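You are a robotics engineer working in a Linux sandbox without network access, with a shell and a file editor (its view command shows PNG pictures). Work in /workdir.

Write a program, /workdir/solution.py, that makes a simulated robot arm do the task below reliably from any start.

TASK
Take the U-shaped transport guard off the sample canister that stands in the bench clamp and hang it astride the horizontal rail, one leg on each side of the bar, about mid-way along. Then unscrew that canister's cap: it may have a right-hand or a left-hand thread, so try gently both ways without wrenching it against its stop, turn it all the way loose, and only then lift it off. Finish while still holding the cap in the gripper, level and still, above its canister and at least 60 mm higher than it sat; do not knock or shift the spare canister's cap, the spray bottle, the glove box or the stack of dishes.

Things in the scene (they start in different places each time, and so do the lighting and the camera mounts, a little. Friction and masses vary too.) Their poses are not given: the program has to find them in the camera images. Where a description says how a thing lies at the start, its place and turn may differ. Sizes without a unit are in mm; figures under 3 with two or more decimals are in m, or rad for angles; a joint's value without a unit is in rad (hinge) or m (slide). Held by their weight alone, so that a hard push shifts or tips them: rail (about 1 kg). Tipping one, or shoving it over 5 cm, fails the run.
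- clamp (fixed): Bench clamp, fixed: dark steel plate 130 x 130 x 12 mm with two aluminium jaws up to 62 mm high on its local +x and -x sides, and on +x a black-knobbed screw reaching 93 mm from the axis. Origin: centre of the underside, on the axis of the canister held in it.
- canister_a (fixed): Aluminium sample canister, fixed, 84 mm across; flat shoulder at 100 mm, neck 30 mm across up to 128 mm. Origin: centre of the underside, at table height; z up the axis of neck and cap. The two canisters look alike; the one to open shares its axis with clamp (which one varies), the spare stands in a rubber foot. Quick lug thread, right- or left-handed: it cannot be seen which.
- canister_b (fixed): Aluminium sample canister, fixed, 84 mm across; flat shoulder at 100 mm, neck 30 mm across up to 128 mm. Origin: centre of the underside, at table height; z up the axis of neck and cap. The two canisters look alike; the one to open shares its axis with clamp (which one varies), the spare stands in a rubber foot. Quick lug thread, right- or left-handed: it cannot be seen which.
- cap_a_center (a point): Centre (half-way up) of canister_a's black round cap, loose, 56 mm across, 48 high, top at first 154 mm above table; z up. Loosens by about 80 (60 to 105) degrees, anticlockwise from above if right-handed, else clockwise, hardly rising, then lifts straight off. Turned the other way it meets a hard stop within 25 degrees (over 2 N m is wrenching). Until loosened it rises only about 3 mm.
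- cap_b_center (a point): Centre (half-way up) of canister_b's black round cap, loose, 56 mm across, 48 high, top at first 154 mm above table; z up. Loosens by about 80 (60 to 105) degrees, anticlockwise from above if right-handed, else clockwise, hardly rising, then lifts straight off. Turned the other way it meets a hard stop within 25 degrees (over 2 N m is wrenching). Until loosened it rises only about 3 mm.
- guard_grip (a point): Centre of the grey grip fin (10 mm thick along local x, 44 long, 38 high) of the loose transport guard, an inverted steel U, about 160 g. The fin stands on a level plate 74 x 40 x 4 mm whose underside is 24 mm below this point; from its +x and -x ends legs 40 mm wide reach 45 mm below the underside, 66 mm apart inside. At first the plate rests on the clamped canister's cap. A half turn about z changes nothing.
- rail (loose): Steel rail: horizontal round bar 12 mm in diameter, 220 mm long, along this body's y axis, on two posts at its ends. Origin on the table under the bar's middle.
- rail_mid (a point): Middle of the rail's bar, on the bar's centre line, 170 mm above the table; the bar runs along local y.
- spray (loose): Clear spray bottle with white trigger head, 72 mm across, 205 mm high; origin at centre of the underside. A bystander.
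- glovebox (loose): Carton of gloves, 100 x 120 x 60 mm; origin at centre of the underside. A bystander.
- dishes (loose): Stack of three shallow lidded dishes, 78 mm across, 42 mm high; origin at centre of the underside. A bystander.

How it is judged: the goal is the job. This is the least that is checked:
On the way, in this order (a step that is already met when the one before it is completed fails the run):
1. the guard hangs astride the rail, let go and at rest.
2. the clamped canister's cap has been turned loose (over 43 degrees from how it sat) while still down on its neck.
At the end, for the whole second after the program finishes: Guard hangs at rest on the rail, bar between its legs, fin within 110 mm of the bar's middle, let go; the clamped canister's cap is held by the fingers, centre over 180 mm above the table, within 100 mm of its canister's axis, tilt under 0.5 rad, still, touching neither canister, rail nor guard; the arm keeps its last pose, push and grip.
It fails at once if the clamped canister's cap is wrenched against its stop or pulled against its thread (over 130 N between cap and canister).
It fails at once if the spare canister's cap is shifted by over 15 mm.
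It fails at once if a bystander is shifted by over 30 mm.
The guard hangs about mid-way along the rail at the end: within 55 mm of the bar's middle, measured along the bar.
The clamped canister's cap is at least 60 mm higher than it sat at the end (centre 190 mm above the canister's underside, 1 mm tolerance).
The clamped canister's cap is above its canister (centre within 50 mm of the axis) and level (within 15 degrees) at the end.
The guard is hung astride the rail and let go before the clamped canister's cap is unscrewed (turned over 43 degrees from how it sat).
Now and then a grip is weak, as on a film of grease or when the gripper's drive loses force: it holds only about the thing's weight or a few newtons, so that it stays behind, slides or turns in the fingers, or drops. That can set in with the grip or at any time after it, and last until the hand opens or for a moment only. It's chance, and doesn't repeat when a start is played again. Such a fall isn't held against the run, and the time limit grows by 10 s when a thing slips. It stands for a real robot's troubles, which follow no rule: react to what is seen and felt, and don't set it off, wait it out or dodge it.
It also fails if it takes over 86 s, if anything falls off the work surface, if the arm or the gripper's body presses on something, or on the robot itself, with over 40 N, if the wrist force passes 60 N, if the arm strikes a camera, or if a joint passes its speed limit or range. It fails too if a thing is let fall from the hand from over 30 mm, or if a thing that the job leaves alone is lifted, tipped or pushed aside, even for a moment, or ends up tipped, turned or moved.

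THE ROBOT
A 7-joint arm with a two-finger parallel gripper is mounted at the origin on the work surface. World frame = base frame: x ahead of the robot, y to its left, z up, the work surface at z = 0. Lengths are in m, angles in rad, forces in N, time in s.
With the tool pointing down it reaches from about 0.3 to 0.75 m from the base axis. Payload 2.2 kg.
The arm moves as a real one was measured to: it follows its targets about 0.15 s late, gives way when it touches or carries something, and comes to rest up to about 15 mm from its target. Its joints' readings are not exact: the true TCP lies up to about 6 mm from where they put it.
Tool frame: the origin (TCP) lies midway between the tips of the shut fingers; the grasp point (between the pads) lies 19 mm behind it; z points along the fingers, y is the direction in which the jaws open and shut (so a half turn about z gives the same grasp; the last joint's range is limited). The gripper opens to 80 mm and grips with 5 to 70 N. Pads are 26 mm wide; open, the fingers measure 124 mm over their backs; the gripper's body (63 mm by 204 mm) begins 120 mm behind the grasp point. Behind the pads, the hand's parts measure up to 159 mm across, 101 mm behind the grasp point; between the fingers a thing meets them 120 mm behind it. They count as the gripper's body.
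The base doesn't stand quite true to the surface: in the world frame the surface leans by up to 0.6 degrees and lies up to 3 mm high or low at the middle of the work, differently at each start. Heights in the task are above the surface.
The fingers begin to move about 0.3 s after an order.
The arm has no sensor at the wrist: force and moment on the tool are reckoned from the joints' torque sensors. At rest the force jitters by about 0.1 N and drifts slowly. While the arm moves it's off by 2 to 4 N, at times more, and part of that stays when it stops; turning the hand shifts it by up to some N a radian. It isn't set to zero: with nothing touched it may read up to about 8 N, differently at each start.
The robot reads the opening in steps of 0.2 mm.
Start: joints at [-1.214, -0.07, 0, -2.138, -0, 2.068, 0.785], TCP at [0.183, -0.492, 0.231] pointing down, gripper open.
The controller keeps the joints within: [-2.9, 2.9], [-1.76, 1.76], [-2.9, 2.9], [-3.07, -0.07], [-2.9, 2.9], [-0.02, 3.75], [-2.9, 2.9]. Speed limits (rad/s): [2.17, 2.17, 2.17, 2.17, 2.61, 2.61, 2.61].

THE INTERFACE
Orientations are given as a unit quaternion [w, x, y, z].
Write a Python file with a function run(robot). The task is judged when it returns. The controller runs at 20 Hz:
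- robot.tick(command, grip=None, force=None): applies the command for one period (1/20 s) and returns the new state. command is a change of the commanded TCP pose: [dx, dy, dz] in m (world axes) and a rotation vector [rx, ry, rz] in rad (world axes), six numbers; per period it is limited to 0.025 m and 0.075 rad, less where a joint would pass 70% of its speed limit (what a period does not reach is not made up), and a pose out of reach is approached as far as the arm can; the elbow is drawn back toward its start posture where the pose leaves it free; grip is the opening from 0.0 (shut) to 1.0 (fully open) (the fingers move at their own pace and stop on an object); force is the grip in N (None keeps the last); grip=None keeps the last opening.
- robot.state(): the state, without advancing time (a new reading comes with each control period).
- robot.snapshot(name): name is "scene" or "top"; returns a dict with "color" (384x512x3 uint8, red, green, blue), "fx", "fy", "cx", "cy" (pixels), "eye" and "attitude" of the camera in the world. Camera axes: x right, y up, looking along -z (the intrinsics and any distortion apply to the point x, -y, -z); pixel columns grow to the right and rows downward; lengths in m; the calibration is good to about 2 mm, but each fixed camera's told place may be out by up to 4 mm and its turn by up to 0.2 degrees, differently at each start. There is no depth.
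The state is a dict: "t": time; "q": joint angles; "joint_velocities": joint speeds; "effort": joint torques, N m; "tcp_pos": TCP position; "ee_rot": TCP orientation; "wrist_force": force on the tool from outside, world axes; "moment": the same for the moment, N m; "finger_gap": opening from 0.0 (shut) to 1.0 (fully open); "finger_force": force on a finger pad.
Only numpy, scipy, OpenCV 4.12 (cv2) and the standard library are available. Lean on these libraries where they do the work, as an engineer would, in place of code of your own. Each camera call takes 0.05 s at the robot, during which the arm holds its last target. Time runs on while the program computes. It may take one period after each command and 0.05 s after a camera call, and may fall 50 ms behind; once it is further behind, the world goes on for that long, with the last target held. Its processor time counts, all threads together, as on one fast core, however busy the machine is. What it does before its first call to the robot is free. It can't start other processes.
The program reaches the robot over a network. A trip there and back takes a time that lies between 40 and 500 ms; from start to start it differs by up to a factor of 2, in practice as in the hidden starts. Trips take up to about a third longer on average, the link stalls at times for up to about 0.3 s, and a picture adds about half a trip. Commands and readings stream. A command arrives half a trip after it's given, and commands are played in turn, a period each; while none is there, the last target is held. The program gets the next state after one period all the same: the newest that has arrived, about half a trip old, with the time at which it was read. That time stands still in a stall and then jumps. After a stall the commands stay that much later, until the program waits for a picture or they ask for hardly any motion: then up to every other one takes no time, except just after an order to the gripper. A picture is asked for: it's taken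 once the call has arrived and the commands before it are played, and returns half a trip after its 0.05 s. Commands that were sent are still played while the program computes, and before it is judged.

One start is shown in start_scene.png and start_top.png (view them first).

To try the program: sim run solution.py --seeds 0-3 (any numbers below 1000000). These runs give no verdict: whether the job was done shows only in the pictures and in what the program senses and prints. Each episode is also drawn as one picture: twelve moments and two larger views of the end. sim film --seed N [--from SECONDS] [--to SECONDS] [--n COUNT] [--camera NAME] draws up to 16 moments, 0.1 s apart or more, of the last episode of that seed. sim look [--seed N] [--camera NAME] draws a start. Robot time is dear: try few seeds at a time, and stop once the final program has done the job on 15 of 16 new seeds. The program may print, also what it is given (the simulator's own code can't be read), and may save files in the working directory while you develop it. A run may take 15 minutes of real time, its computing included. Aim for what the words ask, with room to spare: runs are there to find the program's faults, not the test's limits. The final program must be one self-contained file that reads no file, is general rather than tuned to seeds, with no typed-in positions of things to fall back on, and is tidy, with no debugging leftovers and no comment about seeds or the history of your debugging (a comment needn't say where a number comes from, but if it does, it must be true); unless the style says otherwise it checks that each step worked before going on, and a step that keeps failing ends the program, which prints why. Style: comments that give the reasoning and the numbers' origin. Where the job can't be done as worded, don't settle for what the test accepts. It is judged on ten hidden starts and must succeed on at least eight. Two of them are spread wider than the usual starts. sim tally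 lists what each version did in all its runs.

View /workdir/start_scene.png

View /workdir/start_top.png

```bash
cd /workdir; ls -la; sim --help; sim run --help; sim look --help; sim film --help; nproc; python3 -V
```

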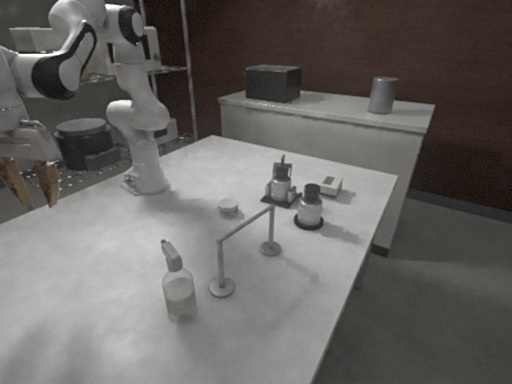

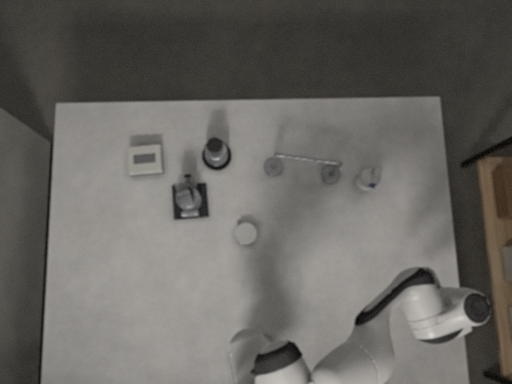

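```text
total 472
drwxr-xr-x  3 agent agent   4096 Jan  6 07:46 .
drwxr-xr-x 23 root  root    4096 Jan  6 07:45 ..
drwxr-xr-x  2 agent agent   4096 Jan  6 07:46 pics
-rw-r--r--  1 agent agent 242459 Jan  1  1970 start_scene.png
-rw-r--r--  1 agent agent 224855 Jan  1  1970 start_top.png
usage: sim [-h] {run,look,film,tally} ...

positional arguments:
  {run,look,film,tally}

options:
  -h, --help            show this help message and exit
usage: sim run [-h] [--seeds SEEDS] [--film] program

positional arguments:
  program

options:
  -h, --help     show this help message and exit
  --seeds SEEDS
  --film
usage: sim look [-h] [--seed SEED] [--camera CAMERA]

options:
  -h, --help       show this help message and exit
  --seed SEED
  --camera CAMERA
usage: sim film [-h] [--seed SEED] [--from START] [--to STOP] [--n N]
                [--camera CAMERA]

options:
  -h, --help       show this help message and exit
  --seed SEED
  --from START
  --to STOP
  --n N
  --camera CAMERA
4
Python 3.13.15
```

```bash
cd /workdir; mkdir -p data; cat > grab.py <<'E'
import numpy as np, pickle, time, os, glob
def run(robot):
    s=robot.state(); print(s)
    out=[]
    for i in range(3):
        for n in ("scene","top"):
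            t=time.time(); d=robot.snapshot(n); out.append((n,d))
            if i==0: print(n,{k:v for k,v in d.items() if k!='color'})
            print(robot.state()['t'])
    n=len(glob.glob('data/s*.pkl'))
    print(os.getcwd(), [a for a in dir(robot) if not a.startswith('_')])
    e=out[0][1]['eye']
    fn='data/s_%d.pkl'%int(abs(e[0]*1e6)); print(fn)
    pickle.dump(out,open(fn,'wb'))
E
time sim run grab.py --seeds 0-1; ls data pics; sim look --seed 2; sim tally; python3 -c "import matplotlib" ; pip list 2>/dev/null
```

```text
seed 0: ran (2.13 s)
  peaks (forces smoothed over 0.04 s; joint_speed as a share of its limit): {'wrist_N': 0.07, 'joint_speed': 0.0}
  printed:
    {'t': 0.0, 'q': array([-1.21401814e+00, -6.65518835e-02,  3.51634543e-05, -2.13737599e+00,
           -1.44858248e-07,  2.06798776e+00,  7.85034617e-01]), 'joint_velocities': array([-0.00258774, -0.00147128, -0.00239744, -0.00038697,  0.0011768 ,
            0.00468277,  0.00053168]), 'effort': array([ -1.43030484, -30.06577287,  -1.47626565,  24.7821679 ,
             0.20631596,   3.03554972,   0.03884945]), 'tcp_pos': array([ 0.18336217, -0.49189303,  0.22952928]), 'ee_rot': array([-8.07889567e-04,  8.21357082e-01, -5.70412598e-01, -1.16555579e-03]), 'wrist_force': array([ 1.99804357,  1.69861102, -2.70855722]), 'moment': array([ 0.27270185, -0.2115934 ,  0.06706434]), 'finger_force': 0.0, 'finger_gap': 1.0009937888198757}
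    scene {'fx': 288.68441849916013, 'fy': 288.68441849916013, 'cx': 251.8725054070219, 'cy': 188.93684708942408, 'eye': array([ 0.99360405, -0.74902615,  0.66089284]), 'attitude': array([0.84055439, 0.47678574, 0.12527044, 0.22461297])}
    0.1083
    top {'fx': 448.6203274317776, 'fy': 448.6203274317776, 'cx': 247.79607546103506, 'cy': 196.38638638792455, 'eye': array([0.27730368, 0.01572547, 1.65068409]), 'attitude': array([-0.70197883, -0.06547737,  0.06257115,  0.7064158 ])}
    0.2333
    0.3833
    0.5083
    0.6333
    0.7917
    /workdir ['MotionError', 'snapshot', 'state', 'tick']
    data/s_993604.pkl
seed 1: ran (2.01 s)
  peaks (forces smoothed over 0.04 s; joint_speed as a share of its limit): {'wrist_N': 0.08, 'joint_speed': 0.0}
  printed:
    {'t': 0.0, 'q': array([-1.21399636e+00, -6.65372113e-02, -9.75390578e-06, -2.13740051e+00,
            6.13722084e-06,  2.06804531e+00,  7.84990920e-01]), 'joint_velocities': array([-0.00214384,  0.00035679,  0.00328806,  0.00249479,  0.00186552,
            0.00208419,  0.0011914 ]), 'effort': array([  1.01036852, -29.27177406,   0.984003  ,  22.84575056,
             0.64155953,   2.26086862,  -0.08228364]), 'tcp_pos': array([ 0.18335461, -0.49190232,  0.22951523]), 'ee_rot': array([-8.06185062e-04,  8.21362129e-01, -5.70405354e-01, -1.15556413e-03]), 'wrist_force': array([-0.33872712, -3.14628745, -0.7396368 ]), 'moment': array([-0.01474707, -0.00014236, -0.0423603 ]), 'finger_force': 0.0, 'finger_gap': 1.0009937888198757}
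    scene {'fx': 288.68441849916013, 'fy': 288.68441849916013, 'cx': 251.8725054070219, 'cy': 188.93684708942408, 'eye': array([ 1.00058082, -0.76699217,  0.62277664]), 'attitude': array([0.83207488, 0.49375969, 0.12906307, 0.21724522])}
    0.1
    top {'fx': 448.6203274317776, 'fy': 448.6203274317776, 'cx': 247.79607546103506, 'cy': 196.38638638792455, 'eye': array([0.27583393, 0.0356472 , 1.67287937]), 'attitude': array([-0.69710125, -0.06384793,  0.06255698,  0.71137889])}
    0.2167
    0.3333
    0.4417
    0.5833
    0.6917
    /workdir ['MotionError', 'snapshot', 'state', 'tick']
    data/s_1000580.pkl
2 run
data:
s_1000580.pkl
s_993604.pkl

pics:
picture: /workdir/pics/look_1.png
version 1, grab.py: 2 runs, on seeds 0-1; peak wrist force 0 N, highest fall 0 mm, largest shift of a thing to be left alone 0 mm
The program as it stands hasn't run.

real	0m5.068s
user	0m0.029s
sys	0m0.005s
Traceback (most recent call last):
  File "<string>", line 1, in <module>
    import matplotlib
ModuleNotFoundError: No module named 'matplotlib'
```

```bash
cd /workdir; ls -la pics; cat > show.py <<'E'
import pickle,sys,cv2,numpy as np
d=pickle.load(open(sys.argv[1],'rb'))
sc=np.mean([x['color'] for n,x in d if n=='scene'],0); tp=np.mean([x['color'] for n,x in d if n=='top'],0)
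print('noise',np.std(d[0][1]['color'].astype(float)-d[2][1]['color'])/1.414, np.std(d[1][1]['color'].astype(float)-d[3][1]['color'])/1.414)
a=cv2.resize(sc[130:330,140:380].astype(np.uint8),None,fx=5,fy=5,interpolation=cv2.INTER_CUBIC)
b=cv2.resize(tp[100:270,110:400].astype(np.uint8),None,fx=5,fy=5,interpolation=cv2.INTER_CUBIC)
cv2.imwrite('a.png',a[...,::-1]);cv2.imwrite('b.png',b[...,::-1])
E
python3 show.py data/s_993604.pkl; sim look --camera foo; python3 -c "import cv2;print(cv2.imread('pics/look_1.png').shape)"
```

View /workdir/a.png

View /workdir/b.png

View /workdir/pics/look_1.png

```text
total 252
drwxr-xr-x 2 agent agent   4096 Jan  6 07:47 .
drwxr-xr-x 4 agent agent   4096 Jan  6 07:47 ..
-rw-r--r-- 1 agent agent 246183 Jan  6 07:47 look_1.png
noise 1.8737502550341931 1.6356010198457218
(384, 512, 3)
refused: cameras: scene, top
```

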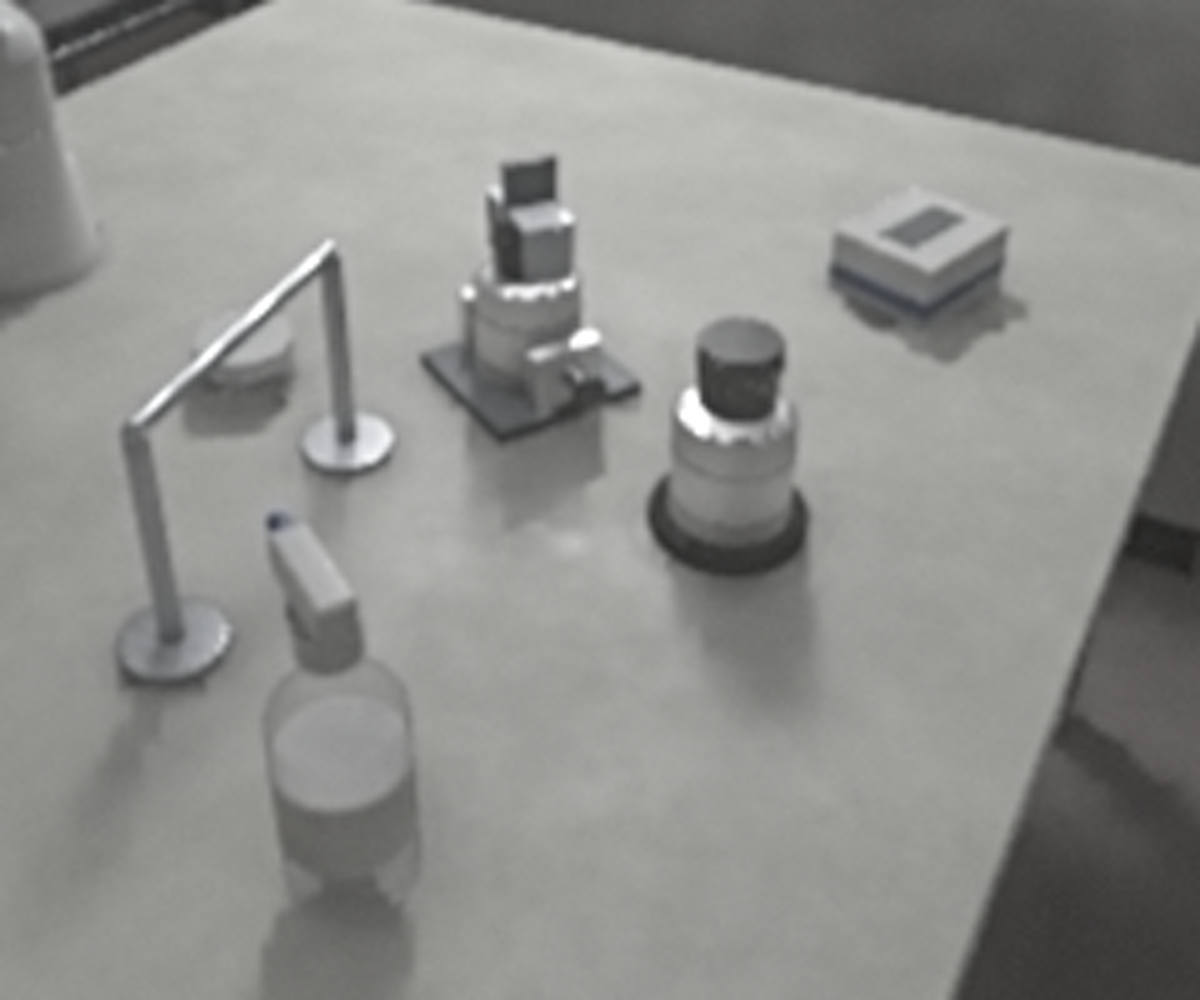

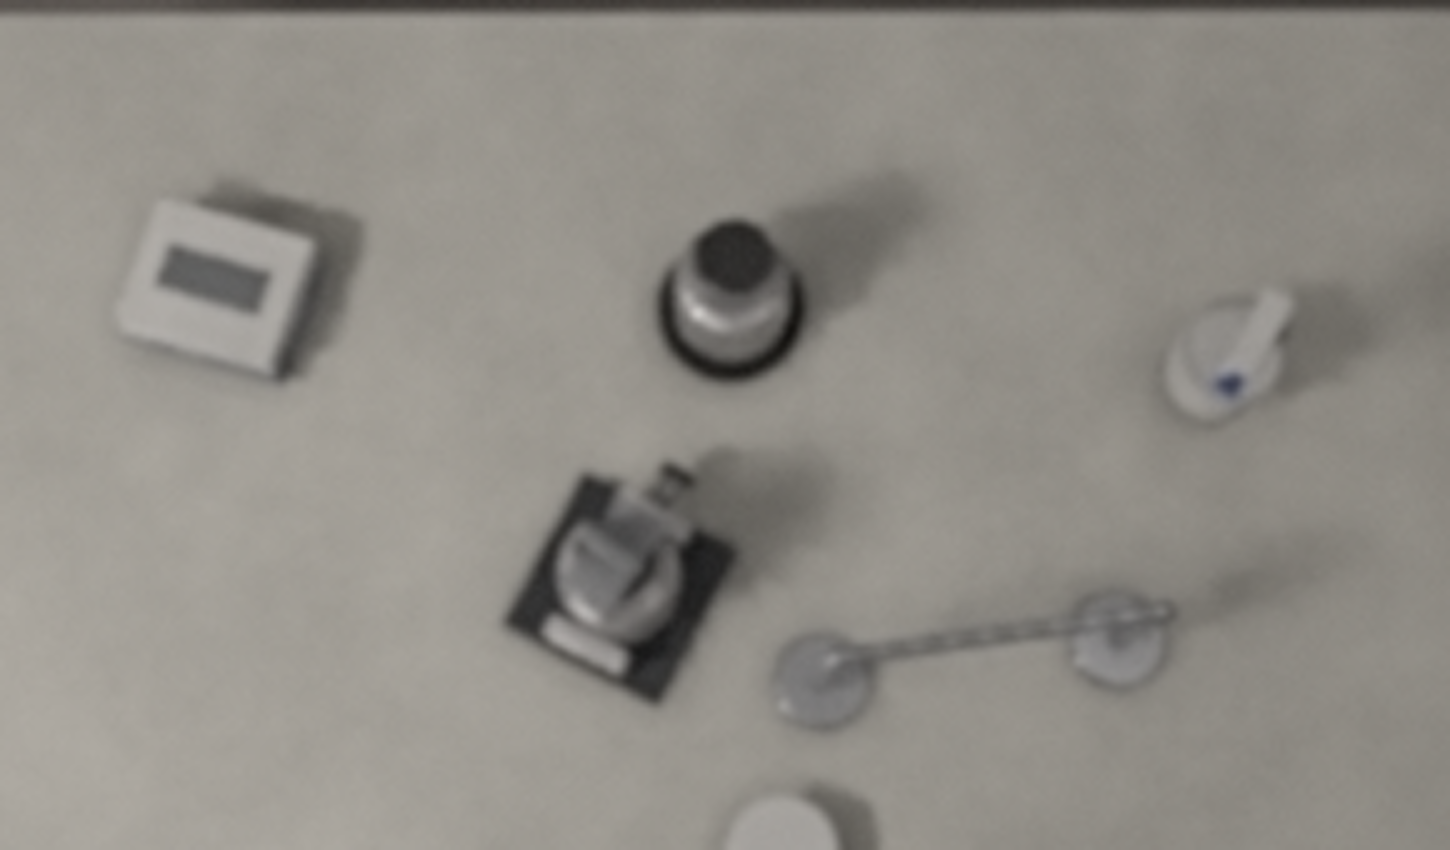

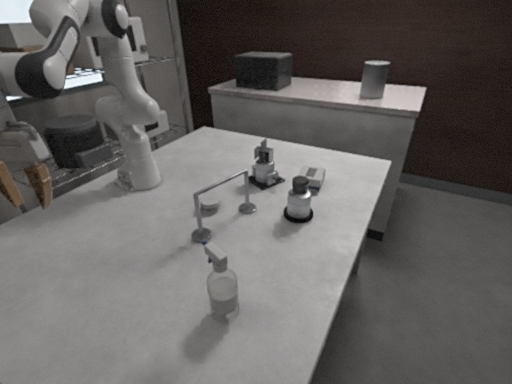

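```bash
cd /workdir; cat > grab.py <<'E'
import numpy as np, pickle
def run(robot):
    out=[]
    for i in range(2):
        for n in ("scene","top"):
            out.append((n,robot.snapshot(n)))
    fn='data/s_%d.pkl'%int(abs(out[0][1]['eye'][0]*1e6)); print(fn, robot.state()['t'])
    pickle.dump(out,open(fn,'wb'))
E
mv data/s_993604.pkl data/0.pkl; mv data/s_1000580.pkl data/1.pkl
sim run grab.py --seeds 2-15 > log; grep -E "seed|pkl" log | paste - - | awk '{gsub(":","",$2); print $2,$6,$7; system("mv "$6" data/"$2".pkl")}'
cat > mont.py <<'E'
import pickle,cv2,numpy as np
S=[];T=[]
for i in range(16):
    d=pickle.load(open(f'data/{i}.pkl','rb'))
    S.append(cv2.resize(d[0][1]['color'][110:350,110:430],None,fx=1.5,fy=1.5,interpolation=cv2.INTER_CUBIC));T.append(cv2.resize(d[1][1]['color'][70:310,90:410],None,fx=1.5,fy=1.5,interpolation=cv2.INTER_CUBIC))
for n,L in(('a',S),('b',T)):
    cv2.imwrite(n+'.png',np.vstack([np.hstack(L[i*4:i*4+4]) for i in range(4)])[...,::-1])
E
python3 mont.py
```

View /workdir/a.png

View /workdir/b.png

```text
2 data/s_1012293.pkl 0.5667
3 data/s_1005546.pkl 0.4417
4 data/s_1013618.pkl 0.4417
5 data/s_998981.pkl 0.7583
6 0.07 s
7 data/s_985343.pkl 0.55
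8 data/s_1027807.pkl 0.4583
9 data/s_1006524.pkl 0.4667
10 data/s_1001055.pkl 0.5083
11 data/s_986062.pkl 0.4667
12 data/s_995992.pkl 0.4667
13 data/s_1022392.pkl 0.4583
14 data/s_1009853.pkl 0.4583
15 data/s_994975.pkl 0.5667
mv: cannot stat '0.07': No such file or directory
Traceback (most recent call last):
  File "/workdir/mont.py", line 4, in <module>
    d=pickle.load(open(f'data/{i}.pkl','rb'))
                  ~~~~^^^^^^^^^^^^^^^^^^^^^^
FileNotFoundError: [Errno 2] No such file or directory: 'data/6.pkl'
```

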